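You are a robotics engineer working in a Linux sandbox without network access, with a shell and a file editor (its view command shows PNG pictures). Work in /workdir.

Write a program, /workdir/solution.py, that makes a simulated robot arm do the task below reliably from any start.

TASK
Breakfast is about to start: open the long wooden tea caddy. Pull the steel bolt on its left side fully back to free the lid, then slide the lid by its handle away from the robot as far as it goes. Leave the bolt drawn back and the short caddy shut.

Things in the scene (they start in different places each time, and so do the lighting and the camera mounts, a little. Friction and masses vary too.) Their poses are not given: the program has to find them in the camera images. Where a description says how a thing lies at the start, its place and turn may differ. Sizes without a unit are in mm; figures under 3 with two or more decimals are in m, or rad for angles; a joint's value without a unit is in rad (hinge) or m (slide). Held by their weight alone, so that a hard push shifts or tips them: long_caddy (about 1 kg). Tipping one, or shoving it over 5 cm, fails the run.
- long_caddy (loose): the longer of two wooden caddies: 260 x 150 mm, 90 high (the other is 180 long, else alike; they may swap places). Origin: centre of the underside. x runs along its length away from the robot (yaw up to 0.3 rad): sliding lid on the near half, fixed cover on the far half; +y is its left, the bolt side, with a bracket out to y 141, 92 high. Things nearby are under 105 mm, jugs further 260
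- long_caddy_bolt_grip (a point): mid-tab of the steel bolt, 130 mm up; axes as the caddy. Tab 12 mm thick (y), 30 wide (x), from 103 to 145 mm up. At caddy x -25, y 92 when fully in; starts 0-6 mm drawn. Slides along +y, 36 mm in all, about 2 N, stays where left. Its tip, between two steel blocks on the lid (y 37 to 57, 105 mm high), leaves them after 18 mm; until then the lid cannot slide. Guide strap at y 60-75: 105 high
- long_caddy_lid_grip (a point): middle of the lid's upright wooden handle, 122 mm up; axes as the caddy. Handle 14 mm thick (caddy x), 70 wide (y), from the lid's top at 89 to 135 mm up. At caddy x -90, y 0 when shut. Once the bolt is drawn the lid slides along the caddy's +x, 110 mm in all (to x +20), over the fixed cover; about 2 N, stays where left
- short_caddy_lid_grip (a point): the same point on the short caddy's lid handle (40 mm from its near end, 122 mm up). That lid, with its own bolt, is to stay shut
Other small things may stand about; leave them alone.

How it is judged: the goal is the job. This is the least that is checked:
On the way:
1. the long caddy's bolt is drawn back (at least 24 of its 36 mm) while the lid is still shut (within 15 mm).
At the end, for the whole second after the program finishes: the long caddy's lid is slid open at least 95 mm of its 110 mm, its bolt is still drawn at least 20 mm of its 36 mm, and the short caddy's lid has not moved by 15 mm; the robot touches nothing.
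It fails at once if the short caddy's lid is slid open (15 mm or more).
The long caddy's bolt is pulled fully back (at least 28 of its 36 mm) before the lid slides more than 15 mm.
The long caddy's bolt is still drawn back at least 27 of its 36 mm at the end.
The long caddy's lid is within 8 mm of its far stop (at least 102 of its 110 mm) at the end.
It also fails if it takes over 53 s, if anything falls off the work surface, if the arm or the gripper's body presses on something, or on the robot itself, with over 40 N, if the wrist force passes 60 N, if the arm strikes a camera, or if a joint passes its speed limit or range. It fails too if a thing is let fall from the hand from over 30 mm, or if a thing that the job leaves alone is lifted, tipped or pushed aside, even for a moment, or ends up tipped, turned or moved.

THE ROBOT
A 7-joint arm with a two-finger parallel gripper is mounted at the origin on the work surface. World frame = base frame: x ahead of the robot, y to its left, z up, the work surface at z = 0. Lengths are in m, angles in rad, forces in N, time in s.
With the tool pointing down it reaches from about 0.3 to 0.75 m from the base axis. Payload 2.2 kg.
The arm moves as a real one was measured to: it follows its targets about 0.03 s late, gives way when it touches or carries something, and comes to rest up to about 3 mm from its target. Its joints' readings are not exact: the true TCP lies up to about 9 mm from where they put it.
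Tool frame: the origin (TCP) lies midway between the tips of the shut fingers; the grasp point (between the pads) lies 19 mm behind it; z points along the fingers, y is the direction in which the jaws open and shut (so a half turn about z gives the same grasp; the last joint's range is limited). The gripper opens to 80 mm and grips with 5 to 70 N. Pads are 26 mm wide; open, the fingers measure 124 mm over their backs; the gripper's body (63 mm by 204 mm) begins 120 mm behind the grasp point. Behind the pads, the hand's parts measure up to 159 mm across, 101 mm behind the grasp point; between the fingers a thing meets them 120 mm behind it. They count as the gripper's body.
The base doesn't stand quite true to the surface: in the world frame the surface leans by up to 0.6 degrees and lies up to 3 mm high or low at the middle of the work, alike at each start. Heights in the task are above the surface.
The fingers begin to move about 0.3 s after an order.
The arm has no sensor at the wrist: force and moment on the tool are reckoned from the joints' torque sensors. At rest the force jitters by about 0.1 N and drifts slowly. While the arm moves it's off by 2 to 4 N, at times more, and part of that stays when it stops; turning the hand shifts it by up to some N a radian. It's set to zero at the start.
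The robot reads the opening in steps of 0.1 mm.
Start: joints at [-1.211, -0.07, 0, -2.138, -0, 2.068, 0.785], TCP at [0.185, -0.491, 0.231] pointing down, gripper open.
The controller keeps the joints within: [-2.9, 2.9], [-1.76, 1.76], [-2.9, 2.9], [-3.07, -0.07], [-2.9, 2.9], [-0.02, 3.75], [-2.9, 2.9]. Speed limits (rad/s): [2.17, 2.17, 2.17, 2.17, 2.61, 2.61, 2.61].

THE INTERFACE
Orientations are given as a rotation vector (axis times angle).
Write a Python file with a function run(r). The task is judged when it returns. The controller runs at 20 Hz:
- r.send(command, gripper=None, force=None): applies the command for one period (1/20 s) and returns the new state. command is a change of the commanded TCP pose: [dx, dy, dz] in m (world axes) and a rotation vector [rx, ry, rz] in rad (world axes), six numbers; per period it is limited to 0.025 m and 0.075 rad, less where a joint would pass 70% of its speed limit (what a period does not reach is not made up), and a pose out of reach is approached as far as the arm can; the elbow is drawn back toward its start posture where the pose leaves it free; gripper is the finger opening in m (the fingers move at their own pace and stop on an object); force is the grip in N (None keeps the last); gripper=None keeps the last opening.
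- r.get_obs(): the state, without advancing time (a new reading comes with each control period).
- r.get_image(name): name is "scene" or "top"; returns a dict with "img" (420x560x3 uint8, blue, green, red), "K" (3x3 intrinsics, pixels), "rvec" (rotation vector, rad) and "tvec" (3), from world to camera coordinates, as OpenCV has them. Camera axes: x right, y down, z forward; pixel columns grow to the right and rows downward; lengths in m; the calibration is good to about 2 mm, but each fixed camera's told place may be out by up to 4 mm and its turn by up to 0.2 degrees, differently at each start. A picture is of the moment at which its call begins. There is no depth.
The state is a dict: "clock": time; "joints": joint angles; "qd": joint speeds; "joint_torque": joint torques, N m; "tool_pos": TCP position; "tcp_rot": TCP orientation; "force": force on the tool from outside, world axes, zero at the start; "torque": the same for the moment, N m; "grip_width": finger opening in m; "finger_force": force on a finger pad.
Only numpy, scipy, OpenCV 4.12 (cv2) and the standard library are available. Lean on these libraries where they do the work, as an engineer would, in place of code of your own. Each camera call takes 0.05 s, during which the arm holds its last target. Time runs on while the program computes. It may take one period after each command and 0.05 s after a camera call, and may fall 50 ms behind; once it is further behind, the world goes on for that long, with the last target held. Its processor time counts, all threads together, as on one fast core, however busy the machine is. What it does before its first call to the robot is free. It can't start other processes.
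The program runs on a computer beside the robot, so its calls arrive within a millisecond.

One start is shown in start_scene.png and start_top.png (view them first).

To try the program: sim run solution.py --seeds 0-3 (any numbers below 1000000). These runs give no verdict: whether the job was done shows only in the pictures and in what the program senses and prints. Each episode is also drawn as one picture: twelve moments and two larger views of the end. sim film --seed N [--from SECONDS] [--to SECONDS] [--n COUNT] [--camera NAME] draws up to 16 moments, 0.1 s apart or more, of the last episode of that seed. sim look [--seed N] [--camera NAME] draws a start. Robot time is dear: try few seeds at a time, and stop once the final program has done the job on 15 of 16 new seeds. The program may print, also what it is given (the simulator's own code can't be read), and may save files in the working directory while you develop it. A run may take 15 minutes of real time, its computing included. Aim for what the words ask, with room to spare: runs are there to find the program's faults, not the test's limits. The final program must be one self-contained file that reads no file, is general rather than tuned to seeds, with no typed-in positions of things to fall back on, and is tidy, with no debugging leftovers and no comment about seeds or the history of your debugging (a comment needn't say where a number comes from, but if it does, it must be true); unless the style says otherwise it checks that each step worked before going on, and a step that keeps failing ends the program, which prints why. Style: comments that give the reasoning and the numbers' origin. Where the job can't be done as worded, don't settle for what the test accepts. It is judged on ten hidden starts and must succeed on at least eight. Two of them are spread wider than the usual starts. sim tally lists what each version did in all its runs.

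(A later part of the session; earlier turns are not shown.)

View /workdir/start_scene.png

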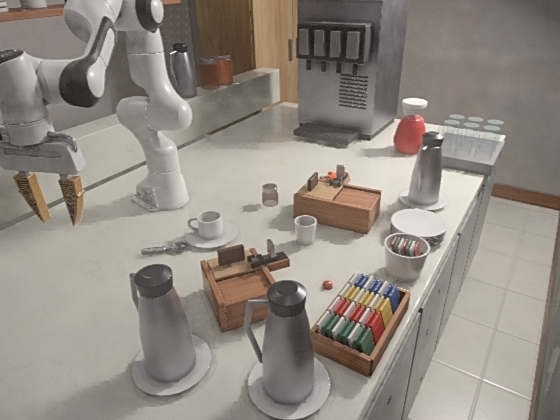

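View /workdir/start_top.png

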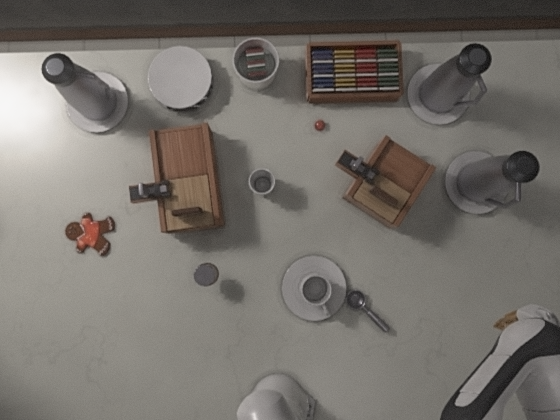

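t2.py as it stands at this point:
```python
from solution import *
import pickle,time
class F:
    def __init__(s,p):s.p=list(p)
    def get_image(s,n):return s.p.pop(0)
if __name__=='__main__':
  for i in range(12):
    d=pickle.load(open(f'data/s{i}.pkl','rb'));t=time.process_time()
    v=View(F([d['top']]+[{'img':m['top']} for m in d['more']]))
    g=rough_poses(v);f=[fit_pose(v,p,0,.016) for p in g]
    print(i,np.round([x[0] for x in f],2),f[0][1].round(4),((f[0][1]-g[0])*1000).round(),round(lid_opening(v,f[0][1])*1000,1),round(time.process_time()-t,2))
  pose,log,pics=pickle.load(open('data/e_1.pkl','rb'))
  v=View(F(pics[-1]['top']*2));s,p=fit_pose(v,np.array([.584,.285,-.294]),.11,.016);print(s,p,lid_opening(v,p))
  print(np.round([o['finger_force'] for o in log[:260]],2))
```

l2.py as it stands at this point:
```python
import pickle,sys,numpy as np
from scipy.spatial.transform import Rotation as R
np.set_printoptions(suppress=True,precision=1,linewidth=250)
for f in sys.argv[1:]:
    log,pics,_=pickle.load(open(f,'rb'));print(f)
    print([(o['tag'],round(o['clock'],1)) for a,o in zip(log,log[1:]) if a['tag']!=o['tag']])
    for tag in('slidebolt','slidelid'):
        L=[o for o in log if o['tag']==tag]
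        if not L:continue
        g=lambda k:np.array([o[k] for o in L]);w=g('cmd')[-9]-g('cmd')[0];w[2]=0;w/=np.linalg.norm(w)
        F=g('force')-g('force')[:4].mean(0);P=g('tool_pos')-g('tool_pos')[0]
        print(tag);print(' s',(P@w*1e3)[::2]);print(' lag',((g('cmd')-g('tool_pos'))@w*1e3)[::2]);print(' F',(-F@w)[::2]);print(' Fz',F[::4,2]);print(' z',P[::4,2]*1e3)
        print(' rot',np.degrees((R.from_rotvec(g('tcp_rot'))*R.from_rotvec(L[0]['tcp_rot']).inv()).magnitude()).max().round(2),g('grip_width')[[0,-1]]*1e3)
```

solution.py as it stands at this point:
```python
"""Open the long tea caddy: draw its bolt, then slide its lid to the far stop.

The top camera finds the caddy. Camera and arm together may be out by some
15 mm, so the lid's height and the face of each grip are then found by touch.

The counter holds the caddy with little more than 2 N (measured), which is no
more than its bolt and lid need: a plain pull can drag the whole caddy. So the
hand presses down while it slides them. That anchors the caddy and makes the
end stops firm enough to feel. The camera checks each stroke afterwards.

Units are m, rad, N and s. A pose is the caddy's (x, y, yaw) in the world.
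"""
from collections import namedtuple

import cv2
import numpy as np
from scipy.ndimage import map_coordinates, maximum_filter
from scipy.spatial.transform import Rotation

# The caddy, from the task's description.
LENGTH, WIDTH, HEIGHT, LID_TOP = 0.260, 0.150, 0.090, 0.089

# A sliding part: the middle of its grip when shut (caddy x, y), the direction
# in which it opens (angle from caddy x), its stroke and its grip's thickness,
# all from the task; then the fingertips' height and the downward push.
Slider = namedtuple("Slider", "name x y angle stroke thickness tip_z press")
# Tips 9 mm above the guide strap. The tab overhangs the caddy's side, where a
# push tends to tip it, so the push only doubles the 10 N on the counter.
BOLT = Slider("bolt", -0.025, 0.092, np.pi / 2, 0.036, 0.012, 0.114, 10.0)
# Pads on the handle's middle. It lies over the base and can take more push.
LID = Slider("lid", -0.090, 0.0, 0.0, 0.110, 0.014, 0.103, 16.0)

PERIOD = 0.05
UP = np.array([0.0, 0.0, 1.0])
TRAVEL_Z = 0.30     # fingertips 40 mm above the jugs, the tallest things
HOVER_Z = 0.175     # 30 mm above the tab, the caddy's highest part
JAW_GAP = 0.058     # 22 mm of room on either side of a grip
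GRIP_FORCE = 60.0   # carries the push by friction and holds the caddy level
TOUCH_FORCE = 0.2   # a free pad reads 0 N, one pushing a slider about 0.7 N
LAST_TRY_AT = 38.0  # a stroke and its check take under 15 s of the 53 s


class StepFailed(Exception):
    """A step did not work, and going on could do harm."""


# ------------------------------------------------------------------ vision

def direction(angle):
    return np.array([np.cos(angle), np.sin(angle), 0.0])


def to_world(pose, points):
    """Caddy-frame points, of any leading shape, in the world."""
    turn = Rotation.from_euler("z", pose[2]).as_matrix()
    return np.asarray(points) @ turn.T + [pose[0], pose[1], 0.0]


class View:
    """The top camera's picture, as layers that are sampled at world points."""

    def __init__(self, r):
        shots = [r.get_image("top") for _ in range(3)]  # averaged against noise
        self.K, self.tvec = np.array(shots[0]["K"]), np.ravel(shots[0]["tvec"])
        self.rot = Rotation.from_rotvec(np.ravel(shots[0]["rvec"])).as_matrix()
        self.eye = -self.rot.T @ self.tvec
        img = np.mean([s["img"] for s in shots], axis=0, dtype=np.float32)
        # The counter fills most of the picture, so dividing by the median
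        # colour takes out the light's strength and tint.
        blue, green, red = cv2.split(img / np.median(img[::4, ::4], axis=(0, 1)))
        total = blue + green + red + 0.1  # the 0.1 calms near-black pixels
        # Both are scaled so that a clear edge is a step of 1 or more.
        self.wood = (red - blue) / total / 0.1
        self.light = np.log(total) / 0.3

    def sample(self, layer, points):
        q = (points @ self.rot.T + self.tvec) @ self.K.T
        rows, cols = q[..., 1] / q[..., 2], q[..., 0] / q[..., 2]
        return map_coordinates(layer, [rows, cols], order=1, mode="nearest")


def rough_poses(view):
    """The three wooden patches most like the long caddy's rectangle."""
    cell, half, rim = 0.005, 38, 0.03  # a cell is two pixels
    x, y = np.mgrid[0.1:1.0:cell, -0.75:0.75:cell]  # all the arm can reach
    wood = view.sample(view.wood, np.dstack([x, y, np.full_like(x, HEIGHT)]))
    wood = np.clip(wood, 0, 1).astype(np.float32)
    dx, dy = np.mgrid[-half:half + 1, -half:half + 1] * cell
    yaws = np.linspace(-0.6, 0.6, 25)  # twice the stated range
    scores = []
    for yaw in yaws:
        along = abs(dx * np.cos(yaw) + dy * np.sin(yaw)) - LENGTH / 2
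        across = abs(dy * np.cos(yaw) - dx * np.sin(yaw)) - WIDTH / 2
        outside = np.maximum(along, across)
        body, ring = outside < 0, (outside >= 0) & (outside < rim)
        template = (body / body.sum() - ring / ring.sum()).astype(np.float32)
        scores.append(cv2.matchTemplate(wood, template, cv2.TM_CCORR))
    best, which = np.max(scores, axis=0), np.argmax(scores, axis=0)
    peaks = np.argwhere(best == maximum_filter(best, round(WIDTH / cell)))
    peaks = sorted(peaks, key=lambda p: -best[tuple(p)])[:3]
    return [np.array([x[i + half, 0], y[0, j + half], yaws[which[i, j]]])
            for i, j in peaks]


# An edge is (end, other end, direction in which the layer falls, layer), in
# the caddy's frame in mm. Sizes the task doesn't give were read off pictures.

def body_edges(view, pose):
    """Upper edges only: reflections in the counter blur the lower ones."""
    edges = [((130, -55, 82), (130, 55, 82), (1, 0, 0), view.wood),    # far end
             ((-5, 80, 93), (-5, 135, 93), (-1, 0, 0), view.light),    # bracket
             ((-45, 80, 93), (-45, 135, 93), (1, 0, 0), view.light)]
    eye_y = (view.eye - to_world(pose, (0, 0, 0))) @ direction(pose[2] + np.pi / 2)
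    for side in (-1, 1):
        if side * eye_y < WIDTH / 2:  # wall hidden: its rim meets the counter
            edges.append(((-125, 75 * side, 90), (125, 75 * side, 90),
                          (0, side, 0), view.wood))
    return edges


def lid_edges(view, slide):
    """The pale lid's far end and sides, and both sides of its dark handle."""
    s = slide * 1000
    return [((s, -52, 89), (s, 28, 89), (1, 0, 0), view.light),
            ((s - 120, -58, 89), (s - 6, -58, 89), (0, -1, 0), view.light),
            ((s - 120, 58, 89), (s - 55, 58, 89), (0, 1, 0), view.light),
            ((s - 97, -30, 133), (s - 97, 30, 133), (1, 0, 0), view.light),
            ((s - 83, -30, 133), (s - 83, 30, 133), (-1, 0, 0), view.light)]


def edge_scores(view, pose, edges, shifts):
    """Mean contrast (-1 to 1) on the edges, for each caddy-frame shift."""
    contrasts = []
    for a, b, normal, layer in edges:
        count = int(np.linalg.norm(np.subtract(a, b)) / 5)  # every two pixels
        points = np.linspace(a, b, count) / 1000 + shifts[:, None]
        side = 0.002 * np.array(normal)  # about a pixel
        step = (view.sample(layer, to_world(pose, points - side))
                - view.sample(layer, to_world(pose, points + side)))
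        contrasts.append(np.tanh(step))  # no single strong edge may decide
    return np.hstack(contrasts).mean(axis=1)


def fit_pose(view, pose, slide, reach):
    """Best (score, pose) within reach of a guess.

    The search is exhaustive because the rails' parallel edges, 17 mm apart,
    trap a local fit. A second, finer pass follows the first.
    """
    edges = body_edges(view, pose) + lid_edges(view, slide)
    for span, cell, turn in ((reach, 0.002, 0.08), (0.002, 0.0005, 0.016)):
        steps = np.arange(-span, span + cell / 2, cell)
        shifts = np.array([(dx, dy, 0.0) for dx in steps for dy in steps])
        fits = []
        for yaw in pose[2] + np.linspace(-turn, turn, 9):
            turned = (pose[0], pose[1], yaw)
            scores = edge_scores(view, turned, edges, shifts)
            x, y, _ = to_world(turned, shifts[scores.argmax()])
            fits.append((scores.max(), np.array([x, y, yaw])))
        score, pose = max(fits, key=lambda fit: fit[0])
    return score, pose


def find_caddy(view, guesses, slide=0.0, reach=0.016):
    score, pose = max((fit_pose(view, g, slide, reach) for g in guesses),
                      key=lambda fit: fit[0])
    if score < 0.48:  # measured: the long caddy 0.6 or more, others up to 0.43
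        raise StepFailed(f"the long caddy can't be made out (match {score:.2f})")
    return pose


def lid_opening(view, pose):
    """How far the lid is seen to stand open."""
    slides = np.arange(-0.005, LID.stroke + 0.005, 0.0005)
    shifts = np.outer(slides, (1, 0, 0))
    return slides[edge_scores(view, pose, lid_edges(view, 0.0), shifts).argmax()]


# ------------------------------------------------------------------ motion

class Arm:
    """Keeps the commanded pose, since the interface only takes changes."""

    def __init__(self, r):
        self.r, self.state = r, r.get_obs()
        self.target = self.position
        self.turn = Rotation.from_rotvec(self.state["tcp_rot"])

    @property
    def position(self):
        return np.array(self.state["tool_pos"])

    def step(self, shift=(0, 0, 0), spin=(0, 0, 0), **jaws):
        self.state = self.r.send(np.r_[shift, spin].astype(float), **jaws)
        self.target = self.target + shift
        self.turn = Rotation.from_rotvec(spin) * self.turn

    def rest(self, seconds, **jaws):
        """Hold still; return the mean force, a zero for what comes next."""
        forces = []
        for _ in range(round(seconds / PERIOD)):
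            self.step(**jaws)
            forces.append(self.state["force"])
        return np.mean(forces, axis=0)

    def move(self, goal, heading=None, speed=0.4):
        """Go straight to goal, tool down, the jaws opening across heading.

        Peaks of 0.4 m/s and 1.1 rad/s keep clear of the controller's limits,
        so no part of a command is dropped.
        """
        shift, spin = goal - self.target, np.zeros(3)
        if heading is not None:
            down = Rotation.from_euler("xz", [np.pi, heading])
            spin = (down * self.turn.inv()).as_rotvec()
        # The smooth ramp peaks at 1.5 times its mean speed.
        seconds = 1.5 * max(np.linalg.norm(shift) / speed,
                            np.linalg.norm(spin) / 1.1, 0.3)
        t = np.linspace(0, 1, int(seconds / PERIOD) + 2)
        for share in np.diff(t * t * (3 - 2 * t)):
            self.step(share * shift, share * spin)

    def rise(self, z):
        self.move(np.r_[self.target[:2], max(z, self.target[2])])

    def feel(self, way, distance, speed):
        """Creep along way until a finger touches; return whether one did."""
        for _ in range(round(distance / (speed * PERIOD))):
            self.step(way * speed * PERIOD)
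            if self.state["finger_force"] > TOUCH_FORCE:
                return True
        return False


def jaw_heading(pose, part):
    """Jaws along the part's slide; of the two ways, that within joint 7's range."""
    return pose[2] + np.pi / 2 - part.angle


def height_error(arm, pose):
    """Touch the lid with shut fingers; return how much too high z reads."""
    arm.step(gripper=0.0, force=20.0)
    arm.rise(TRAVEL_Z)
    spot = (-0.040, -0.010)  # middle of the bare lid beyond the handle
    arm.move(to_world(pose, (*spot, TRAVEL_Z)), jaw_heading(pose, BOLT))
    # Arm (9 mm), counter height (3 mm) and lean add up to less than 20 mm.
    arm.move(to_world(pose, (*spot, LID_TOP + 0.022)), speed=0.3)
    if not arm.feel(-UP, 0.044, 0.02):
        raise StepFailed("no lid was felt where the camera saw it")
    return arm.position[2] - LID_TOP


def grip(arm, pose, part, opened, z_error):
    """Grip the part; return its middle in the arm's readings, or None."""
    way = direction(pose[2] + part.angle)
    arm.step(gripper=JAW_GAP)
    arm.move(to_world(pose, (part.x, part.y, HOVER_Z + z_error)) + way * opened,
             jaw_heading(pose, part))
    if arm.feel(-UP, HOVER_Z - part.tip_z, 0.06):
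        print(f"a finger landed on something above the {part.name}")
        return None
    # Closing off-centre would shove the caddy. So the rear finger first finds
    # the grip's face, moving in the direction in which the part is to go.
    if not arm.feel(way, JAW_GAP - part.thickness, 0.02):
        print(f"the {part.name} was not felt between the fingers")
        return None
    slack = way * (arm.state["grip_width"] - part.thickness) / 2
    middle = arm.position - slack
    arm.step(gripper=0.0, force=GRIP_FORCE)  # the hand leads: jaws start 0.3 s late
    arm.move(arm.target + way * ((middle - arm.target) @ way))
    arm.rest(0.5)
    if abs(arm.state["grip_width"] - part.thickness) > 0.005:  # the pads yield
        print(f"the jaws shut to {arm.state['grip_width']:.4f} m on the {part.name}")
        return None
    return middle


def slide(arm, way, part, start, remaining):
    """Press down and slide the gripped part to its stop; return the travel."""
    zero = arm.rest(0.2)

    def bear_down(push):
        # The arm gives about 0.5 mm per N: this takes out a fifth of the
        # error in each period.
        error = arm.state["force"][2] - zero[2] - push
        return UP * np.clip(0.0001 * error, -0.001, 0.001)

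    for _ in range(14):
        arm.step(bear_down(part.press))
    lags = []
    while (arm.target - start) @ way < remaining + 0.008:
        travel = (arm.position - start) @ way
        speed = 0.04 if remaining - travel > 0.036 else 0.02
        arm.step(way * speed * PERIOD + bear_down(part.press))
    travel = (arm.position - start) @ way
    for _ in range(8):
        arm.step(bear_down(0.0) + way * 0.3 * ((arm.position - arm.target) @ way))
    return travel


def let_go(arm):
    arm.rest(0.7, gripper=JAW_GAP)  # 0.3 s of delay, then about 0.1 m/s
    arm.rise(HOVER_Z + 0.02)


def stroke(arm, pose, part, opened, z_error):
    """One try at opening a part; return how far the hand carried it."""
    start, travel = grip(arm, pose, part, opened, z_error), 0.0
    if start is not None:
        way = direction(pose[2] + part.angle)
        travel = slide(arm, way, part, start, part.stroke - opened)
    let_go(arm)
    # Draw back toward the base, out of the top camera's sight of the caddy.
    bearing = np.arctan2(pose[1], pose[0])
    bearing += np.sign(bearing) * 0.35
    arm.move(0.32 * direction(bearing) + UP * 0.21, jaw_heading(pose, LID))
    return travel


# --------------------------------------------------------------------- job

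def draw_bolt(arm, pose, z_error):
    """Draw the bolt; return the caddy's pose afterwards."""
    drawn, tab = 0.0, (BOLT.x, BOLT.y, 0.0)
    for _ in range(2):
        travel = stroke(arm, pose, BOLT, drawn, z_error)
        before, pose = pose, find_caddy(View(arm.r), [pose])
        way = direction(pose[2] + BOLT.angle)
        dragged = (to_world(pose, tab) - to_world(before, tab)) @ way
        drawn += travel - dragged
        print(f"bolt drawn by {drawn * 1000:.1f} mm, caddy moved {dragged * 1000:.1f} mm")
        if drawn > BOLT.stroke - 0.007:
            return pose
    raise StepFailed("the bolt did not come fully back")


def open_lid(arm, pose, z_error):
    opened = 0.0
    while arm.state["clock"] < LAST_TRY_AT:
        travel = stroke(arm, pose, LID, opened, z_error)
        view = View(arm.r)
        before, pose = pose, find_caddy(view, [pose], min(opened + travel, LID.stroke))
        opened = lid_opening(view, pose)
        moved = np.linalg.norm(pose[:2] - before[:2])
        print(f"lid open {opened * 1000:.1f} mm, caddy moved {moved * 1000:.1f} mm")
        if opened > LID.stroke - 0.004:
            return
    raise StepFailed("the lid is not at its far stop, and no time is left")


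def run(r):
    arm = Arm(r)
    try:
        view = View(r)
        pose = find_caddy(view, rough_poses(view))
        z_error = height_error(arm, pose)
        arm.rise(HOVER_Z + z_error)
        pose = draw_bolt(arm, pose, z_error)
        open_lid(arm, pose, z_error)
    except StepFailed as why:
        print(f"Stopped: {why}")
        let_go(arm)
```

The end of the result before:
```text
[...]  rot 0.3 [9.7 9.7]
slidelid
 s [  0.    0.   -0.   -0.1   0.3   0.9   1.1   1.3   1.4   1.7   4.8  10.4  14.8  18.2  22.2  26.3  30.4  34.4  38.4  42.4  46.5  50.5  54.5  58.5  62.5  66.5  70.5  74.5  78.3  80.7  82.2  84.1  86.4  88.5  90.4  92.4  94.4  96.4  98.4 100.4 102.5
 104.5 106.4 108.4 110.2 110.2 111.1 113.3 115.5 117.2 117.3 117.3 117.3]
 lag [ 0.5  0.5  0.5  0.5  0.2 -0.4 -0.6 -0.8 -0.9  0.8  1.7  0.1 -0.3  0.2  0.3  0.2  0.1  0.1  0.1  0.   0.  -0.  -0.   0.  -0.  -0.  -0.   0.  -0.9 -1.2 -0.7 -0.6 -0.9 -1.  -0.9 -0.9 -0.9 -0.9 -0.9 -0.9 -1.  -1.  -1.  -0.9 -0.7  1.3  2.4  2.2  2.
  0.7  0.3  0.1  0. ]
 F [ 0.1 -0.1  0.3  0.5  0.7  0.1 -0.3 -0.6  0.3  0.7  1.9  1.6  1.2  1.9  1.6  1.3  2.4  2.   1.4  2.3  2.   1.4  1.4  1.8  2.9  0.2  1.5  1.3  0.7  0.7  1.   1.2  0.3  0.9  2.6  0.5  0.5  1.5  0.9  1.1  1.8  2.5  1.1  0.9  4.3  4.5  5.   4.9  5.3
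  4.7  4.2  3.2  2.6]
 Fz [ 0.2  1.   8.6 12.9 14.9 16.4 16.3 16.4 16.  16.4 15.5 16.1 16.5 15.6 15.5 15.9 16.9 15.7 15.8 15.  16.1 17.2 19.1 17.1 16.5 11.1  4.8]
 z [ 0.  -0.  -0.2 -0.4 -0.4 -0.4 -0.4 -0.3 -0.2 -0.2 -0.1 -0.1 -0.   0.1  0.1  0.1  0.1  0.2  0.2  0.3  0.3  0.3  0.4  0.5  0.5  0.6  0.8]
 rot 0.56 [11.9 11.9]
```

```bash
cd /workdir; python3 - <<'E'
import pickle,numpy as np,glob
for f in glob.glob('data/r*.pk'):
    log=pickle.load(open(f,'rb'))[0]
    q=np.abs([o['qd'] for o in log])/np.r_[[2.17]*4,[2.61]*3]
    print(f,[(round(q[:,j].max(),2),round(log[q[:,j].argmax()]['clock'],1)) for j in range(7)])
s=open('solution.py').read()
a,b=s.index('def slide(arm'),s.index('def run(r)')
s=s[:a]+'''def slide(arm, way, part, start, remaining):
    """Press down and slide the gripped part to its stop; return the travel.

    The force reading is too rough to show the stop, but the hand's lag behind
    its target isn't: measured, it is steady to 0.3 mm while the part slides
    and grows by 1 to 3 mm at the stop before the caddy starts to move.
    """
    zero = arm.rest(0.2)

    def bear_down(push):
        # The arm gives about 0.5 mm per N (measured), so this takes out a
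        # fifth of the error in each period.
        error = arm.state["force"][2] - zero[2] - push
        return UP * np.clip(0.0001 * error, -0.001, 0.001)

    for _ in range(20):
        arm.step(bear_down(part.press))
    lags = []
    for _ in range(round((remaining + 0.010) / (SLIDE_SPEED * PERIOD))):
        arm.step(way * SLIDE_SPEED * PERIOD + bear_down(part.press))
        lags.append((arm.target - arm.position) @ way)
        to_go = remaining - (arm.position - start) @ way
        # The first half second's lag is that of getting under way.
        stalled = len(lags) > 16 and lags[-1] - np.median(lags[-8:-2]) > 0.0008
        jammed = (zero - arm.state["force"]) @ way > 15.0  # sliding takes 2 N
        # If no stop is felt, 3 mm more than the whole stroke makes sure of it.
        if (stalled and to_go < STOP_WINDOW) or to_go < -0.003 or jammed:
            break
    # Unload both ways, so that nothing springs when the jaws open.
    for _ in range(12):
        lag = (arm.target - arm.position) @ way
        arm.step(bear_down(0.0) - way * 0.15 * lag)
    return (arm.position - start) @ way


def let_go(arm):
    arm.rest(0.7, gripper=JAW_GAP)  # 0.3 s of delay, then about 0.1 m/s
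    arm.rise(HOVER_Z + 0.02)        # clear even with the worst height error


def stroke(arm, pose, part, opened, z_error):
    """One try at opening a part; return how far the hand carried it."""
    start, travel = grip(arm, pose, part, opened, z_error), 0.0
    if start is not None:
        way = direction(pose[2] + part.angle)
        travel = slide(arm, way, part, start, part.stroke - opened)
    let_go(arm)
    # Uncover the caddy for the camera, which hangs over the middle: draw in
    # to the least reach and swing outward.
    bearing = np.arctan2(pose[1], pose[0])
    bearing += np.copysign(0.35, bearing)
    arm.move(0.32 * direction(bearing) + UP * 0.21, jaw_heading(pose, LID))
    return travel


# --------------------------------------------------------------------- job

def draw_bolt(arm, pose, z_error):
    """Draw the bolt; return the caddy's pose afterwards.

    The shiny tab is hard to see, so its draw is taken as the hand's travel
    less the caddy's. A caddy dragged beyond the fit's reach isn't found again,
    which ends the job before it is shoved into its neighbours.
    """
    bolt, drawn, tab = BOLT, 0.0, (BOLT.x, BOLT.y, 0.0)
    for _ in range(2):
        travel = stroke(arm, pose, bolt, drawn, z_error)
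        before, pose = pose, find_caddy(View(arm.r), [pose])
        way = direction(pose[2] + bolt.angle)
        dragged = (to_world(pose, tab) - to_world(before, tab)) @ way
        drawn += travel - dragged
        print(f"bolt drawn by {drawn * 1000:.1f} mm, caddy moved {dragged * 1000:.1f} mm")
        if drawn > bolt.stroke - STOP_WINDOW:
            return pose
        bolt = bolt._replace(press=1.3 * bolt.press)  # in case the caddy slipped
    raise StepFailed("the bolt did not come fully back in two tries")


def open_lid(arm, pose, z_error):
    """Slide the lid until the camera sees it at its far stop."""
    opened = 0.0
    while arm.state["clock"] < LAST_TRY_AT:
        travel = stroke(arm, pose, LID, opened, z_error)
        view = View(arm.r)
        before, pose = pose, find_caddy(view, [pose], min(opened + travel, LID.stroke))
        opened = lid_opening(view, pose)
        moved = np.linalg.norm(pose[:2] - before[:2])
        print(f"lid open {opened * 1000:.1f} mm, caddy moved {moved * 1000:.1f} mm")
        if opened > LID.stroke - 0.003:  # about a pixel
            return
    raise StepFailed("the lid is not at its far stop, and no time is left")


'''+s[b:]
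s=s.replace('''push tends to tip it, so the push only doubles the 10 N on the counter.''','''push tends to tip it, so the push is modest: with the caddy's own 10 N it
# more than doubles the counter's hold.''').replace("0.114, 10.0","0.114, 13.0").replace("0.103, 16.0","0.106, 20.0")
s=s.replace("# Pads on the handle's middle. It lies over the base and can take more push.","# Pads near the handle's middle. It lies over the base and can take more push.")
s=s.replace("LAST_TRY_AT = 38.0  # a stroke and its check take under 15 s of the 53 s","""SLIDE_SPEED = 0.025  # about 1 mm a period, so a stop is felt within that
STOP_WINDOW = 0.009  # the bolt may start 6 mm drawn; 3 mm more for error
LAST_TRY_AT = 35.0  # a stroke and its check take up to 17 s of the 53 s""")
s=s.replace("speed=0.4)","speed=0.3)").replace("Peaks of 0.4 m/s and 1.1 rad/s","Peaks of 0.3 m/s and 1 rad/s").replace("norm(spin) / 1.1","norm(spin) / 1.0").replace(", speed=0.3)\n    if not arm.feel",")\n    if not arm.feel")
open('solution.py','w').write(s)
E
rm data/r*.pk; cat solution.py wrap.txt > dev.py; sim run dev.py --seeds 1,3-5 || sim run dev.py --seeds 3-6
cat > fin.py <<'E'
from solution import *
from t2 import F
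import pickle,sys
ims=[]
for f in sys.argv[1:]:
    log,pics,sc=pickle.load(open(f,'rb'))
    v=View(F(pics[:3]));p0=find_caddy(v,rough_poses(v));s0=fit_pose(v,p0,0,.016)[0];s1=fit_pose(View(F(pics[3:6])),p0,0,.016)[0]
    v=View(F(pics[-3:]));s2,p=fit_pose(v,p0,.11,.016)
    off=[]
    for tag,nom in(('slidebolt',(-.025,.095,.114)),('slidelid',(-.09,0,.106))):
        L=[o for o in log if o['tag']==tag]
        if L:off.append(((L[0]['tool_pos']-to_world(p0,nom))@Rotation.from_euler('z',p0[2]).as_matrix()*1000).round())
    print(f,p0.round(2),np.round([s0,s1,s2],2),((p-p0)*1000).round(1),*off)
    pair=[]
    for shot in(pics[-1],sc):
        pr=lambda q:cv2.projectPoints(to_world(p,np.array(q,float)),np.array(shot['rvec']),np.array(shot['tvec']),np.array(shot['K']),None)[0][:,0]
        c=pr([[0,.03,.09]])[0].round();k=3
        im=cv2.convertScaleAbs(cv2.resize(cv2.getRectSubPix(shot['img'],(141,141),tuple(c)),None,fx=k,fy=k,interpolation=cv2.INTER_CUBIC),alpha=1.4)
        for u in pr([[x,y,.145] for x in(-.04,-.01) for y in(.122,.134)]+[[x,y,.135] for x in(.013,.027) for y in(-.035,.035)]):
            cv2.circle(im,tuple(((u-c+70.5)*k-.5).round().astype(int)),1,(0,255,0),-1)
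        pair.append(im)
    ims.append(pair[0])
while len(ims)%4:ims.append(0*ims[0])
cv2.imwrite('pics/fin.png',np.vstack([np.hstack(ims[i:i+4]) for i in range(0,len(ims),4)]))
E
python3 fin.py $(ls -tr data/r*.pk); python3 l2.py $(ls -tr data/r*.pk) | grep -A6 '^slidebolt'
```

View /workdir/pics/fin.png

```text
data/r550293.pk [(np.float64(0.18), 5.6), (np.float64(0.59), 15.7), (np.float64(0.12), 14.2), (np.float64(0.57), 27.1), (np.float64(0.12), 15.8), (np.float64(0.31), 5.1), (np.float64(0.48), 14.0)]
data/r609764.pk [(np.float64(0.27), 2.4), (np.float64(0.55), 18.0), (np.float64(0.18), 2.6), (np.float64(0.7), 6.9), (np.float64(0.18), 3.5), (np.float64(0.31), 6.4), (np.float64(0.41), 16.3)]
data/r90010.pk [(np.float64(0.29), 2.4), (np.float64(0.63), 17.6), (np.float64(0.17), 2.5), (np.float64(0.52), 28.3), (np.float64(0.11), 3.3), (np.float64(0.35), 6.0), (np.float64(0.4), 15.8)]
seed 1: ran (32.02 s, 0.28 s of it while the program computed)
  peaks (forces smoothed over 0.04 s; joint_speed as a share of its limit): {'wrist_N': 21.31, 'joint_speed': 0.43}
  printed:
    bolt drawn by 36.0 mm, caddy moved 1.1 mm
    lid open 110.5 mm, caddy moved 0.5 mm
    data/r550293.pk
seed 3: ran (32.39 s, 0.24 s of it while the program computed)
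  peaks (forces smoothed over 0.04 s; joint_speed as a share of its limit): {'wrist_N': 23.14, 'joint_speed': 0.45}
  printed:
    bolt drawn by 35.3 mm, caddy moved 3.2 mm
    lid open 111.0 mm, caddy moved 1.1 mm
    data/r328740.pk
seed 4: ran (33.94 s, 0.24 s of it while the program computed)
  peaks (forces smoothed over 0.04 s; joint_speed as a share of its limit): {'wrist_N': 22.9, 'joint_speed': 0.41}
  printed:
    bolt drawn by 32.5 mm, caddy moved 0.9 mm
    lid open 109.5 mm, caddy moved 0.5 mm
    data/r248121.pk
seed 5: ran (32.74 s, 0.24 s of it while the program computed)
  peaks (forces smoothed over 0.04 s; joint_speed as a share of its limit): {'wrist_N': 21.31, 'joint_speed': 0.47}
  printed:
    bolt drawn by 29.7 mm, caddy moved 2.4 mm
    lid open 110.5 mm, caddy moved 0.7 mm
    data/r928556.pk
seed 1 drawn, picture: /workdir/pics/film_21_1.png
seed 3 drawn, picture: /workdir/pics/film_21_3.png
seed 4 drawn, picture: /workdir/pics/film_21_4.png
seed 5 drawn, picture: /workdir/pics/film_21_5.png
4 run
data/r328740.pk [ 0.58 -0.18  0.06] [0.73 0.73 0.7 ] [ 2.4  2.1 -4. ] [-0.  0.  6.] [7. 4. 6.]
data/r550293.pk [ 0.54 -0.35  0.28] [0.73 0.73 0.74] [ -0.3   1.  -20. ] [ -0. -14.   7.] [6. 1. 7.]
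data/r248121.pk [ 0.6   0.14 -0.27] [0.63 0.63 0.64] [-1.4  0.4 -8. ] [1. 6. 6.] [4. 1. 5.]
data/r928556.pk [ 0.61 -0.3  -0.14] [0.63 0.65 0.64] [ -0.3   1.6 -16. ] [-0.  4.  7.] [7. 4. 7.]
slidebolt
 s [ 0.   0.   0.   0.1  0.1  0.1  0.1  0.1  0.1  0.1  0.1  0.2  0.2  0.6  2.6  5.7  8.3 10.4 12.8 15.4 17.9 20.3 22.8 25.4 27.9 30.4 33.  35.5 37.8 39.2 40.1 39.7 39.6 39.5 39.5 39.4]
 lag [0.8 0.8 0.8 0.8 0.8 0.8 0.7 0.7 0.7 0.7 0.7 0.7 1.9 4.  4.5 3.9 3.8 4.2 4.3 4.2 4.2 4.3 4.2 4.2 4.2 4.1 4.1 4.1 4.3 5.4 3.1 2.6 2.  1.5 1.1 0.9]
 F [-0.1  0.1 -0.  -0.3 -0.7 -0.8 -0.4 -0.4 -0.6 -0.8 -0.6 -0.6  0.7  2.4  3.9  3.7  3.2  2.8  2.7  3.5  3.   2.7  3.1  2.4  2.9  2.6  3.8  3.4  3.8  4.1  4.1  3.5  1.9  1.4  0.8  0.4]
 Fz [-0.3  0.4  6.9  9.9 11.3 12.2 12.3 14.  12.7 12.  13.6 12.6 13.3 12.8 11.6  8.7  5.3  2.2]
 z [ 0.  -0.  -0.2 -0.3 -0.4 -0.4 -0.4 -0.5 -0.6 -0.6 -0.6 -0.6 -0.7 -0.8 -1.  -0.9 -0.5 -0.4]
 rot 0.28 [9.7 9.7]
--
slidebolt
 s [ 0.  -0.   0.   0.1  0.1 -0.1 -0.  -0.  -0.   0.  -0.  -0.   0.1  0.2  1.3  4.3  7.   9.3 11.7 14.2 16.6 19.1 21.5 23.9 26.4 28.9 31.4 33.8 36.3 37.9 38.2 37.8 37.9 37.9 37.9 37.9]
 lag [0.7 0.7 0.7 0.7 0.6 0.8 0.8 0.8 0.7 0.7 0.7 0.8 1.9 4.3 5.7 5.2 5.  5.2 5.3 5.3 5.4 5.4 5.5 5.5 5.6 5.6 5.6 5.7 5.7 6.6 4.5 3.6 2.5 1.8 1.3 1. ]
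 F [ 0.2 -0.   0.1 -0.2 -0.7 -1.7 -1.7 -1.6 -1.8 -1.8 -2.1 -2.1 -1.5  2.1  3.6  3.5  3.   2.7  4.4  4.6  3.1  3.9  3.1  4.   4.9  3.5  4.3  4.1  4.   5.4  5.   4.9  4.4  3.8  2.7  2.5]
 Fz [-0.2  0.2  7.  10.1 12.1 12.6 14.2 11.2 13.1 11.6 12.9 12.4 12.7 13.  12.2  9.   3.7  2.6]
 z [ 0.  -0.  -0.2 -0.4 -0.4 -0.4 -0.5 -0.5 -0.6 -0.7 -0.7 -0.8 -0.9 -0.9 -1.  -1.1 -0.7 -0.6]
 rot 0.56 [9.7 9.7]
--
slidebolt
 s [ 0.   0.   0.  -0.   0.  -0.   0.   0.   0.   0.   0.1  0.   0.2  1.8  5.1  8.  10.3 12.7 15.3 17.8 20.2 22.7 25.2 27.7 30.2 32.7 34.7 35.5 35.1 34.8 34.7 34.5 34.4]
 lag [0.8 0.8 0.8 0.8 0.8 0.8 0.8 0.8 0.8 0.8 0.8 0.8 1.9 2.8 2.  1.5 1.8 1.9 1.8 1.8 1.9 1.9 1.8 1.9 1.9 1.9 2.3 2.4 2.1 1.8 1.4 1.1 1. ]
 F [ 0.1 -0.1 -0.1  0.   0.4  0.6  0.9  1.   1.1  0.7  0.8  0.9  1.5  2.1  3.   2.9  3.4  3.   2.   2.8  2.4  2.4  3.5  1.1  3.   2.4  3.9  3.9  4.2  3.   2.9  2.3  2. ]
 Fz [-0.1  0.2  6.6  9.9 11.4 12.4 12.2 12.8 13.9 13.9 13.3 11.7 12.6 13.6  9.8  4.1  2.3]
 z [ 0.  -0.1 -0.3 -0.4 -0.5 -0.5 -0.6 -0.6 -0.6 -0.6 -0.6 -0.6 -0.7 -1.  -0.9 -0.4 -0.2]
 rot 0.31 [9.7 9.7]
--
slidebolt
 s [ 0.  -0.  -0.   0.1  0.1  0.1  0.1  0.1  0.1  0.1  0.1  0.1  0.2  0.6  2.7  5.7  8.4 10.6 13.  15.6 18.  20.5 23.  25.5 28.  30.4 32.5 33.6 33.3 33.  32.9 32.8 32.8]
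 lag [0.6 0.6 0.6 0.6 0.6 0.5 0.5 0.5 0.5 0.5 0.5 0.5 1.6 3.8 4.2 3.6 3.5 3.8 3.9 3.8 3.8 3.9 3.9 3.9 3.9 3.9 4.4 3.8 3.  2.4 1.9 1.4 1. ]
 F [ 0.1 -0.1 -0.2 -0.7 -0.6 -0.7 -0.8 -1.  -0.7 -1.  -1.4 -1.   0.5  1.9  2.6  2.3  2.2  2.8  2.3  2.   2.3  2.5  3.3  2.7  1.9  2.4  3.9  3.6  3.6  2.5  1.5  1.1  0.3]
 Fz [-0.1  0.7  6.4  9.1 11.3 12.  12.4 13.7 12.9 12.3 13.3 12.6 12.  12.6  7.6  4.1  2.5]
 z [ 0.  -0.  -0.2 -0.4 -0.5 -0.5 -0.5 -0.6 -0.6 -0.7 -0.7 -0.7 -0.8 -1.1 -0.8 -0.5 -0.4]
 rot 0.29 [9.7 9.7]
```

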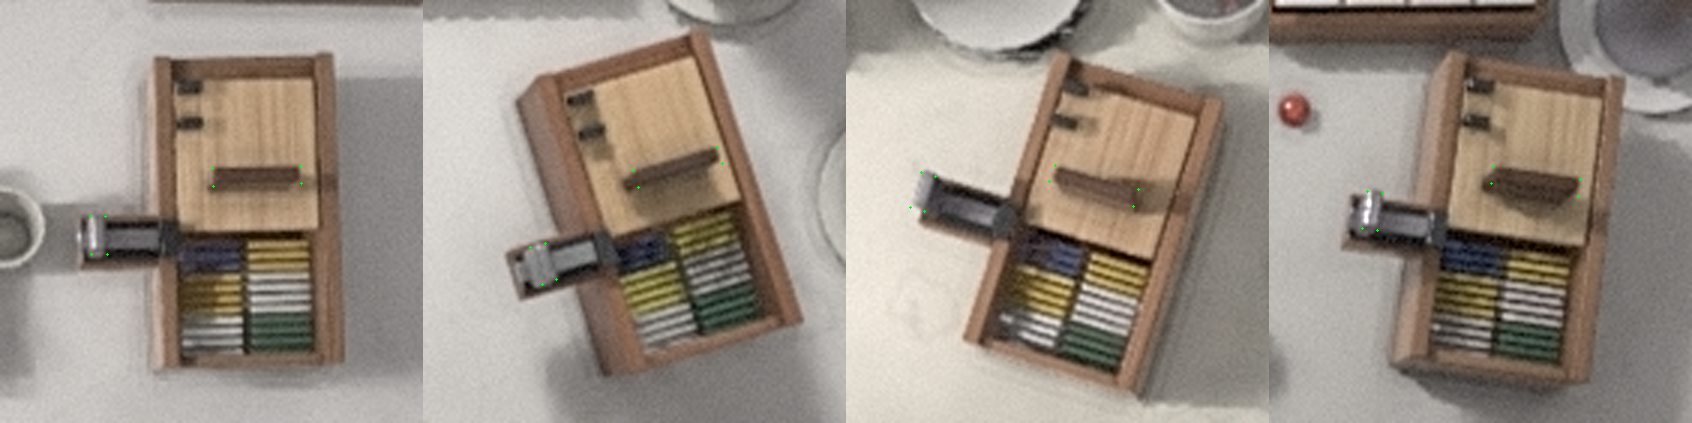

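```bash
cd /workdir; python3 - <<'E'
s=open('solution.py').read()
a,b=s.index('TRAVEL_Z ='),s.index('class StepFailed')
s=s[:a]+'''TRAVEL_Z = 0.30      # fingertips 40 mm above the jugs, the tallest things
HOVER_Z = 0.175      # 30 mm above the tab, the caddy's highest part
JAW_GAP = 0.066      # 26 mm of room on either side of a grip
GRIP_FORCE = 60.0    # carries the push by friction and holds the caddy level
TOUCH_FORCE = 0.2    # measured: a free pad reads 0 N, one pushing the tab 0.7 N
SLIDE_SPEED = 0.025  # about 1 mm a period, so a stop is overrun by little
STOP_WINDOW = 0.009  # the bolt may start 6 mm drawn; 3 mm more for error
LAST_TRY_AT = 35.0   # leaves 18 s of the 53 s; a stroke and its check take 16 s


'''+s[b:]
s=s.replace("# Pads near the handle's middle. It lies over the base and can take more push.","# Tips 5 mm above things nearby, as the rear finger overhangs the near end.\n# The handle lies over the caddy's base and can take more push.").replace("0.106, 20.0","0.110, 20.0").replace("arm.rest(0.5)","arm.rest(0.6)")
open('solution.py','w').write(s)
open('fault1.py','w').write(s+'''
_g=grip;_n=[]
def grip(arm,pose,part,opened,z):
    if not _n:_n.append(1);opened+=.038
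    return _g(arm,pose,part,opened,z)
''')
open('fault2.py','w').write(s+'''
_s=slide;_n=[]
def slide(arm,way,part,start,rem):
    if part.name=='lid' and not _n:_n.append(1);rem-=.03
    return _s(arm,way,part,start,rem)
''')
E
sim run fault1.py --seeds 3; sim run fault2.py --seeds 6
```

```text
seed 3: ran (39.79 s, 0.24 s of it while the program computed)
  peaks (forces smoothed over 0.04 s; joint_speed as a share of its limit): {'wrist_N': 23.12, 'joint_speed': 0.47}
  printed:
    a finger landed on something above the bolt
    bolt drawn by 0.3 mm, caddy moved -0.3 mm
    bolt drawn by 35.5 mm, caddy moved 2.1 mm
    lid open 111.0 mm, caddy moved 0.7 mm
seed 3 drawn, picture: /workdir/pics/film_22_3.png
1 run
seed 6: ran (44.75 s, 0.25 s of it while the program computed)
  peaks (forces smoothed over 0.04 s; joint_speed as a share of its limit): {'wrist_N': 21.05, 'joint_speed': 0.41}
  printed:
    bolt drawn by 34.8 mm, caddy moved 1.3 mm
    lid open 86.0 mm, caddy moved 0.0 mm
    lid open 110.0 mm, caddy moved 0.5 mm
seed 6 drawn, picture: /workdir/pics/film_23_6.png
1 run
```

```bash
cd /workdir; sim run solution.py --seeds 100-107 | grep -v 'drawn, pic\|printed' | sed 's/peaks (.*)://'
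```

```text
seed 100: ran (33.94 s, 0.24 s of it while the program computed)
   {'wrist_N': 21.86, 'joint_speed': 0.45}
    bolt drawn by 34.9 mm, caddy moved 0.9 mm
    lid open 109.5 mm, caddy moved 0.7 mm
seed 101: ran (32.47 s, 0.27 s of it while the program computed)
   {'wrist_N': 21.58, 'joint_speed': 0.44}
    bolt drawn by 34.6 mm, caddy moved 1.3 mm
    lid open 109.5 mm, caddy moved 1.0 mm
seed 102: ran (33.95 s, 0.25 s of it while the program computed)
   {'wrist_N': 22.01, 'joint_speed': 0.42}
    bolt drawn by 34.4 mm, caddy moved 0.7 mm
    lid open 109.5 mm, caddy moved 0.0 mm
seed 103: ran (32.4 s, 0.25 s of it while the program computed)
   {'wrist_N': 20.89, 'joint_speed': 0.44}
    bolt drawn by 33.5 mm, caddy moved 1.2 mm
    lid open 110.0 mm, caddy moved 0.0 mm
seed 104: ran (33.41 s, 0.31 s of it while the program computed)
   {'wrist_N': 20.92, 'joint_speed': 0.46}
    bolt drawn by 30.4 mm, caddy moved 1.2 mm
    lid open 110.0 mm, caddy moved 1.0 mm
seed 105: ran (33.08 s, 0.23 s of it while the program computed)
   {'wrist_N': 22.27, 'joint_speed': 0.41}
    bolt drawn by 34.2 mm, caddy moved 1.0 mm
    lid open 109.0 mm, caddy moved 0.7 mm
seed 106: ran (32.7 s, 0.3 s of it while the program computed)
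   {'wrist_N': 22.43, 'joint_speed': 0.45}
    bolt drawn by 35.4 mm, caddy moved 0.6 mm
    lid open 109.5 mm, caddy moved 1.1 mm
seed 107: ran (34.11 s, 0.26 s of it while the program computed)
   {'wrist_N': 22.28, 'joint_speed': 0.4}
    bolt drawn by 31.3 mm, caddy moved 1.1 mm
    lid open 109.5 mm, caddy moved 1.0 mm
8 run
```

```bash
cd /workdir; sim run solution.py --seeds 108-115 | grep -v 'drawn, pic\|printed' | sed 's/peaks (.*)://'; sim tally
python3 - <<'E'
import cv2,glob,numpy as np
I=[cv2.imread(glob.glob(f'pics/film_*_{s}.png')[0])[700:1000,60:560] for s in range(100,116)]
cv2.imwrite('pics/ends.png',np.vstack([np.hstack(I[i:i+4]) for i in range(0,16,4)]))
E
sed -n 1,50p solution.py; tail -16 solution.py
```

View /workdir/pics/ends.png

```text
seed 108: ran (33.54 s, 0.29 s of it while the program computed)
   {'wrist_N': 21.3, 'joint_speed': 0.41}
    bolt drawn by 32.4 mm, caddy moved 0.9 mm
    lid open 109.5 mm, caddy moved 0.0 mm
seed 109: ran (32.44 s, 0.34 s of it while the program computed)
   {'wrist_N': 21.78, 'joint_speed': 0.45}
    bolt drawn by 29.8 mm, caddy moved 2.6 mm
    lid open 110.5 mm, caddy moved 1.1 mm
seed 110: ran (32.24 s, 0.29 s of it while the program computed)
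   {'wrist_N': 22.0, 'joint_speed': 0.45}
    bolt drawn by 32.6 mm, caddy moved 2.2 mm
    lid open 109.5 mm, caddy moved 1.0 mm
seed 111: ran (34.5 s, 0.4 s of it while the program computed)
   {'wrist_N': 21.47, 'joint_speed': 0.41}
    bolt drawn by 34.7 mm, caddy moved 1.2 mm
    lid open 110.5 mm, caddy moved 1.4 mm
seed 112: ran (32.71 s, 0.26 s of it while the program computed)
   {'wrist_N': 20.19, 'joint_speed': 0.45}
    bolt drawn by 31.6 mm, caddy moved 0.4 mm
    lid open 110.0 mm, caddy moved 0.7 mm
seed 113: ran (33.73 s, 0.23 s of it while the program computed)
   {'wrist_N': 22.03, 'joint_speed': 0.41}
    bolt drawn by 31.3 mm, caddy moved 1.0 mm
    lid open 109.5 mm, caddy moved 1.0 mm
seed 114: ran (32.58 s, 0.28 s of it while the program computed)
   {'wrist_N': 22.43, 'joint_speed': 0.44}
    bolt drawn by 35.4 mm, caddy moved 1.5 mm
    lid open 110.0 mm, caddy moved 1.1 mm
seed 115: ran (31.99 s, 0.24 s of it while the program computed)
   {'wrist_N': 22.92, 'joint_speed': 0.46}
    bolt drawn by 33.0 mm, caddy moved 2.1 mm
    lid open 109.5 mm, caddy moved 0.7 mm
8 run
version 1, grab.py: 12 runs, on seeds 0-11; peak wrist force 0 N, highest fall 0 mm, largest shift of a thing to be left alone 0 mm
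version 2, exp.py: 2 runs, on seeds 0-1; peak wrist force 9 N, highest fall 0 mm, largest shift of a thing to be left alone 0 mm
version 3, dev.py: 3 runs, on seeds 0-2; peak wrist force 18 N, highest fall 0 mm, largest shift of a thing to be left alone 0 mm
version 4, dev.py: 4 runs, on seeds 1,3-5; peak wrist force 23 N, highest fall 0 mm, largest shift of a thing to be left alone 0 mm
version 5, fault1.py: 1 runs, on seeds 3; peak wrist force 23 N, highest fall 0 mm, largest shift of a thing to be left alone 0 mm
version 6, fault2.py: 1 runs, on seeds 6; peak wrist force 21 N, highest fall 0 mm, largest shift of a thing to be left alone 0 mm
version 7, solution.py as it stands: 16 runs, on seeds 100-115; peak wrist force 23 N, highest fall 0 mm, largest shift of a thing to be left alone 0 mm
"""Open the long tea caddy: draw its bolt, then slide its lid to the far stop.

The top camera finds the caddy. Camera and arm together may be out by some
15 mm, so the lid's height and the face of each grip are then found by touch.

The counter holds the caddy with little more than 2 N (measured), which is no
more than its bolt and lid need: a plain pull can drag the whole caddy. So the
hand presses down while it slides them. That anchors the caddy and makes the
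end stops firm enough to feel. The camera checks each stroke afterwards.

Units are m, rad, N and s. A pose is the caddy's (x, y, yaw) in the world.
"""
from collections import namedtuple

import cv2
import numpy as np
from scipy.ndimage import map_coordinates, maximum_filter
from scipy.spatial.transform import Rotation

# The caddy, from the task's description.
LENGTH, WIDTH, HEIGHT, LID_TOP = 0.260, 0.150, 0.090, 0.089

# A sliding part: the middle of its grip when shut (caddy x, y), the direction
# in which it opens (angle from caddy x), its stroke and its grip's thickness,
# all from the task; then the fingertips' height and the downward push.
Slider = namedtuple("Slider", "name x y angle stroke thickness tip_z press")
# Tips 9 mm above the guide strap. The tab overhangs the caddy's side, where a
# push tends to tip it, so the push is modest: with the caddy's own 10 N it
# more than doubles the counter's hold.
BOLT = Slider("bolt", -0.025, 0.092, np.pi / 2, 0.036, 0.012, 0.114, 13.0)
# Tips 5 mm above things nearby, as the rear finger overhangs the near end.
# The handle lies over the caddy's base and can take more push.
LID = Slider("lid", -0.090, 0.0, 0.0, 0.110, 0.014, 0.110, 20.0)

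PERIOD = 0.05
UP = np.array([0.0, 0.0, 1.0])
TRAVEL_Z = 0.30      # fingertips 40 mm above the jugs, the tallest things
HOVER_Z = 0.175      # 30 mm above the tab, the caddy's highest part
JAW_GAP = 0.066      # 26 mm of room on either side of a grip
GRIP_FORCE = 60.0    # carries the push by friction and holds the caddy level
TOUCH_FORCE = 0.2    # measured: a free pad reads 0 N, one pushing the tab 0.7 N
SLIDE_SPEED = 0.025  # about 1 mm a period, so a stop is overrun by little
STOP_WINDOW = 0.009  # the bolt may start 6 mm drawn; 3 mm more for error
LAST_TRY_AT = 35.0   # leaves 18 s of the 53 s; a stroke and its check take 16 s


class StepFailed(Exception):
    """A step did not work, and going on could do harm."""


            return
    raise StepFailed("the lid is not at its far stop, and no time is left")


def run(r):
    arm = Arm(r)
    try:
        view = View(r)
        pose = find_caddy(view, rough_poses(view))
        z_error = height_error(arm, pose)
        arm.rise(HOVER_Z + z_error)
        pose = draw_bolt(arm, pose, z_error)
        open_lid(arm, pose, z_error)
    except StepFailed as why:
        print(f"Stopped: {why}")
        let_go(arm)
```

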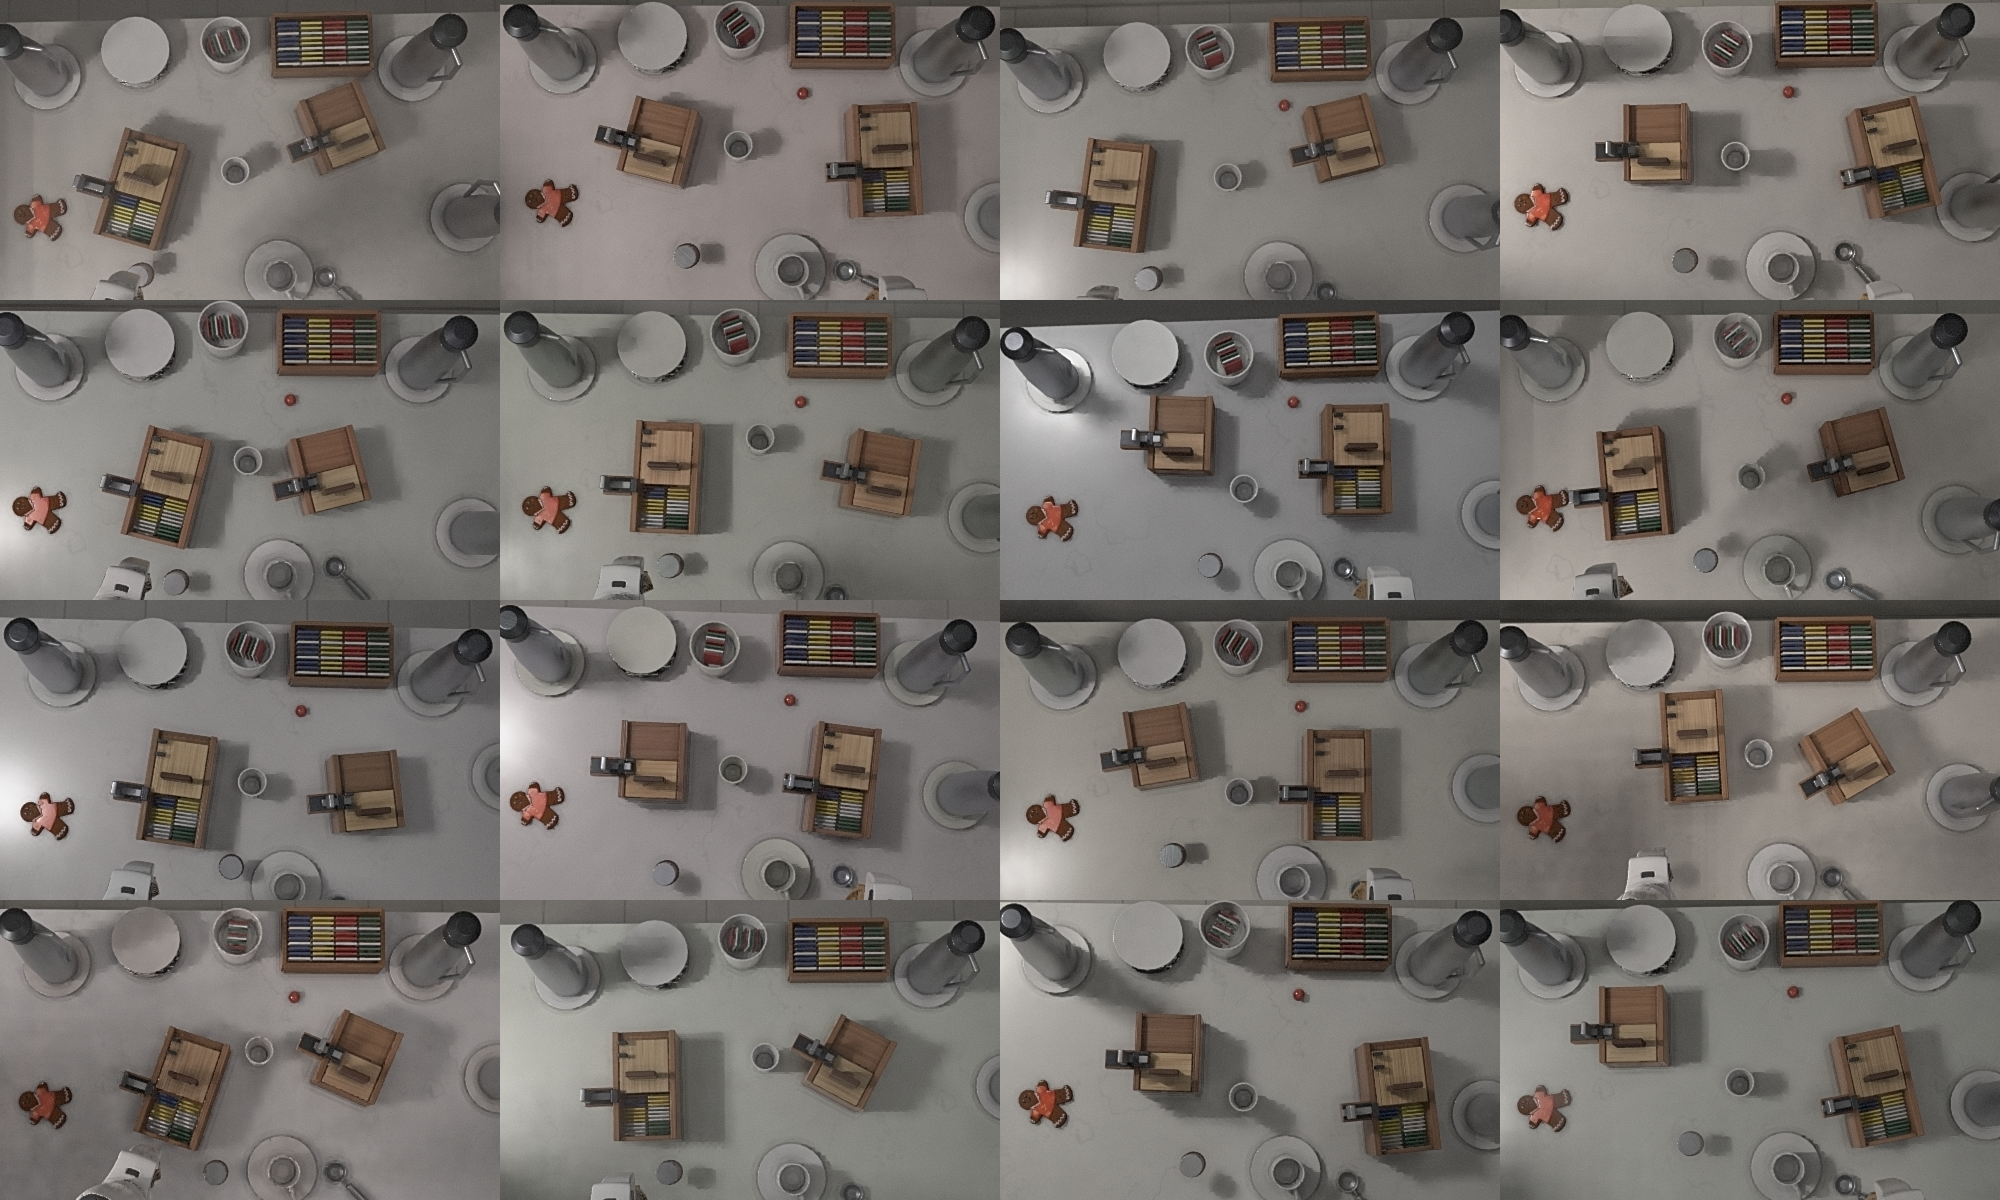

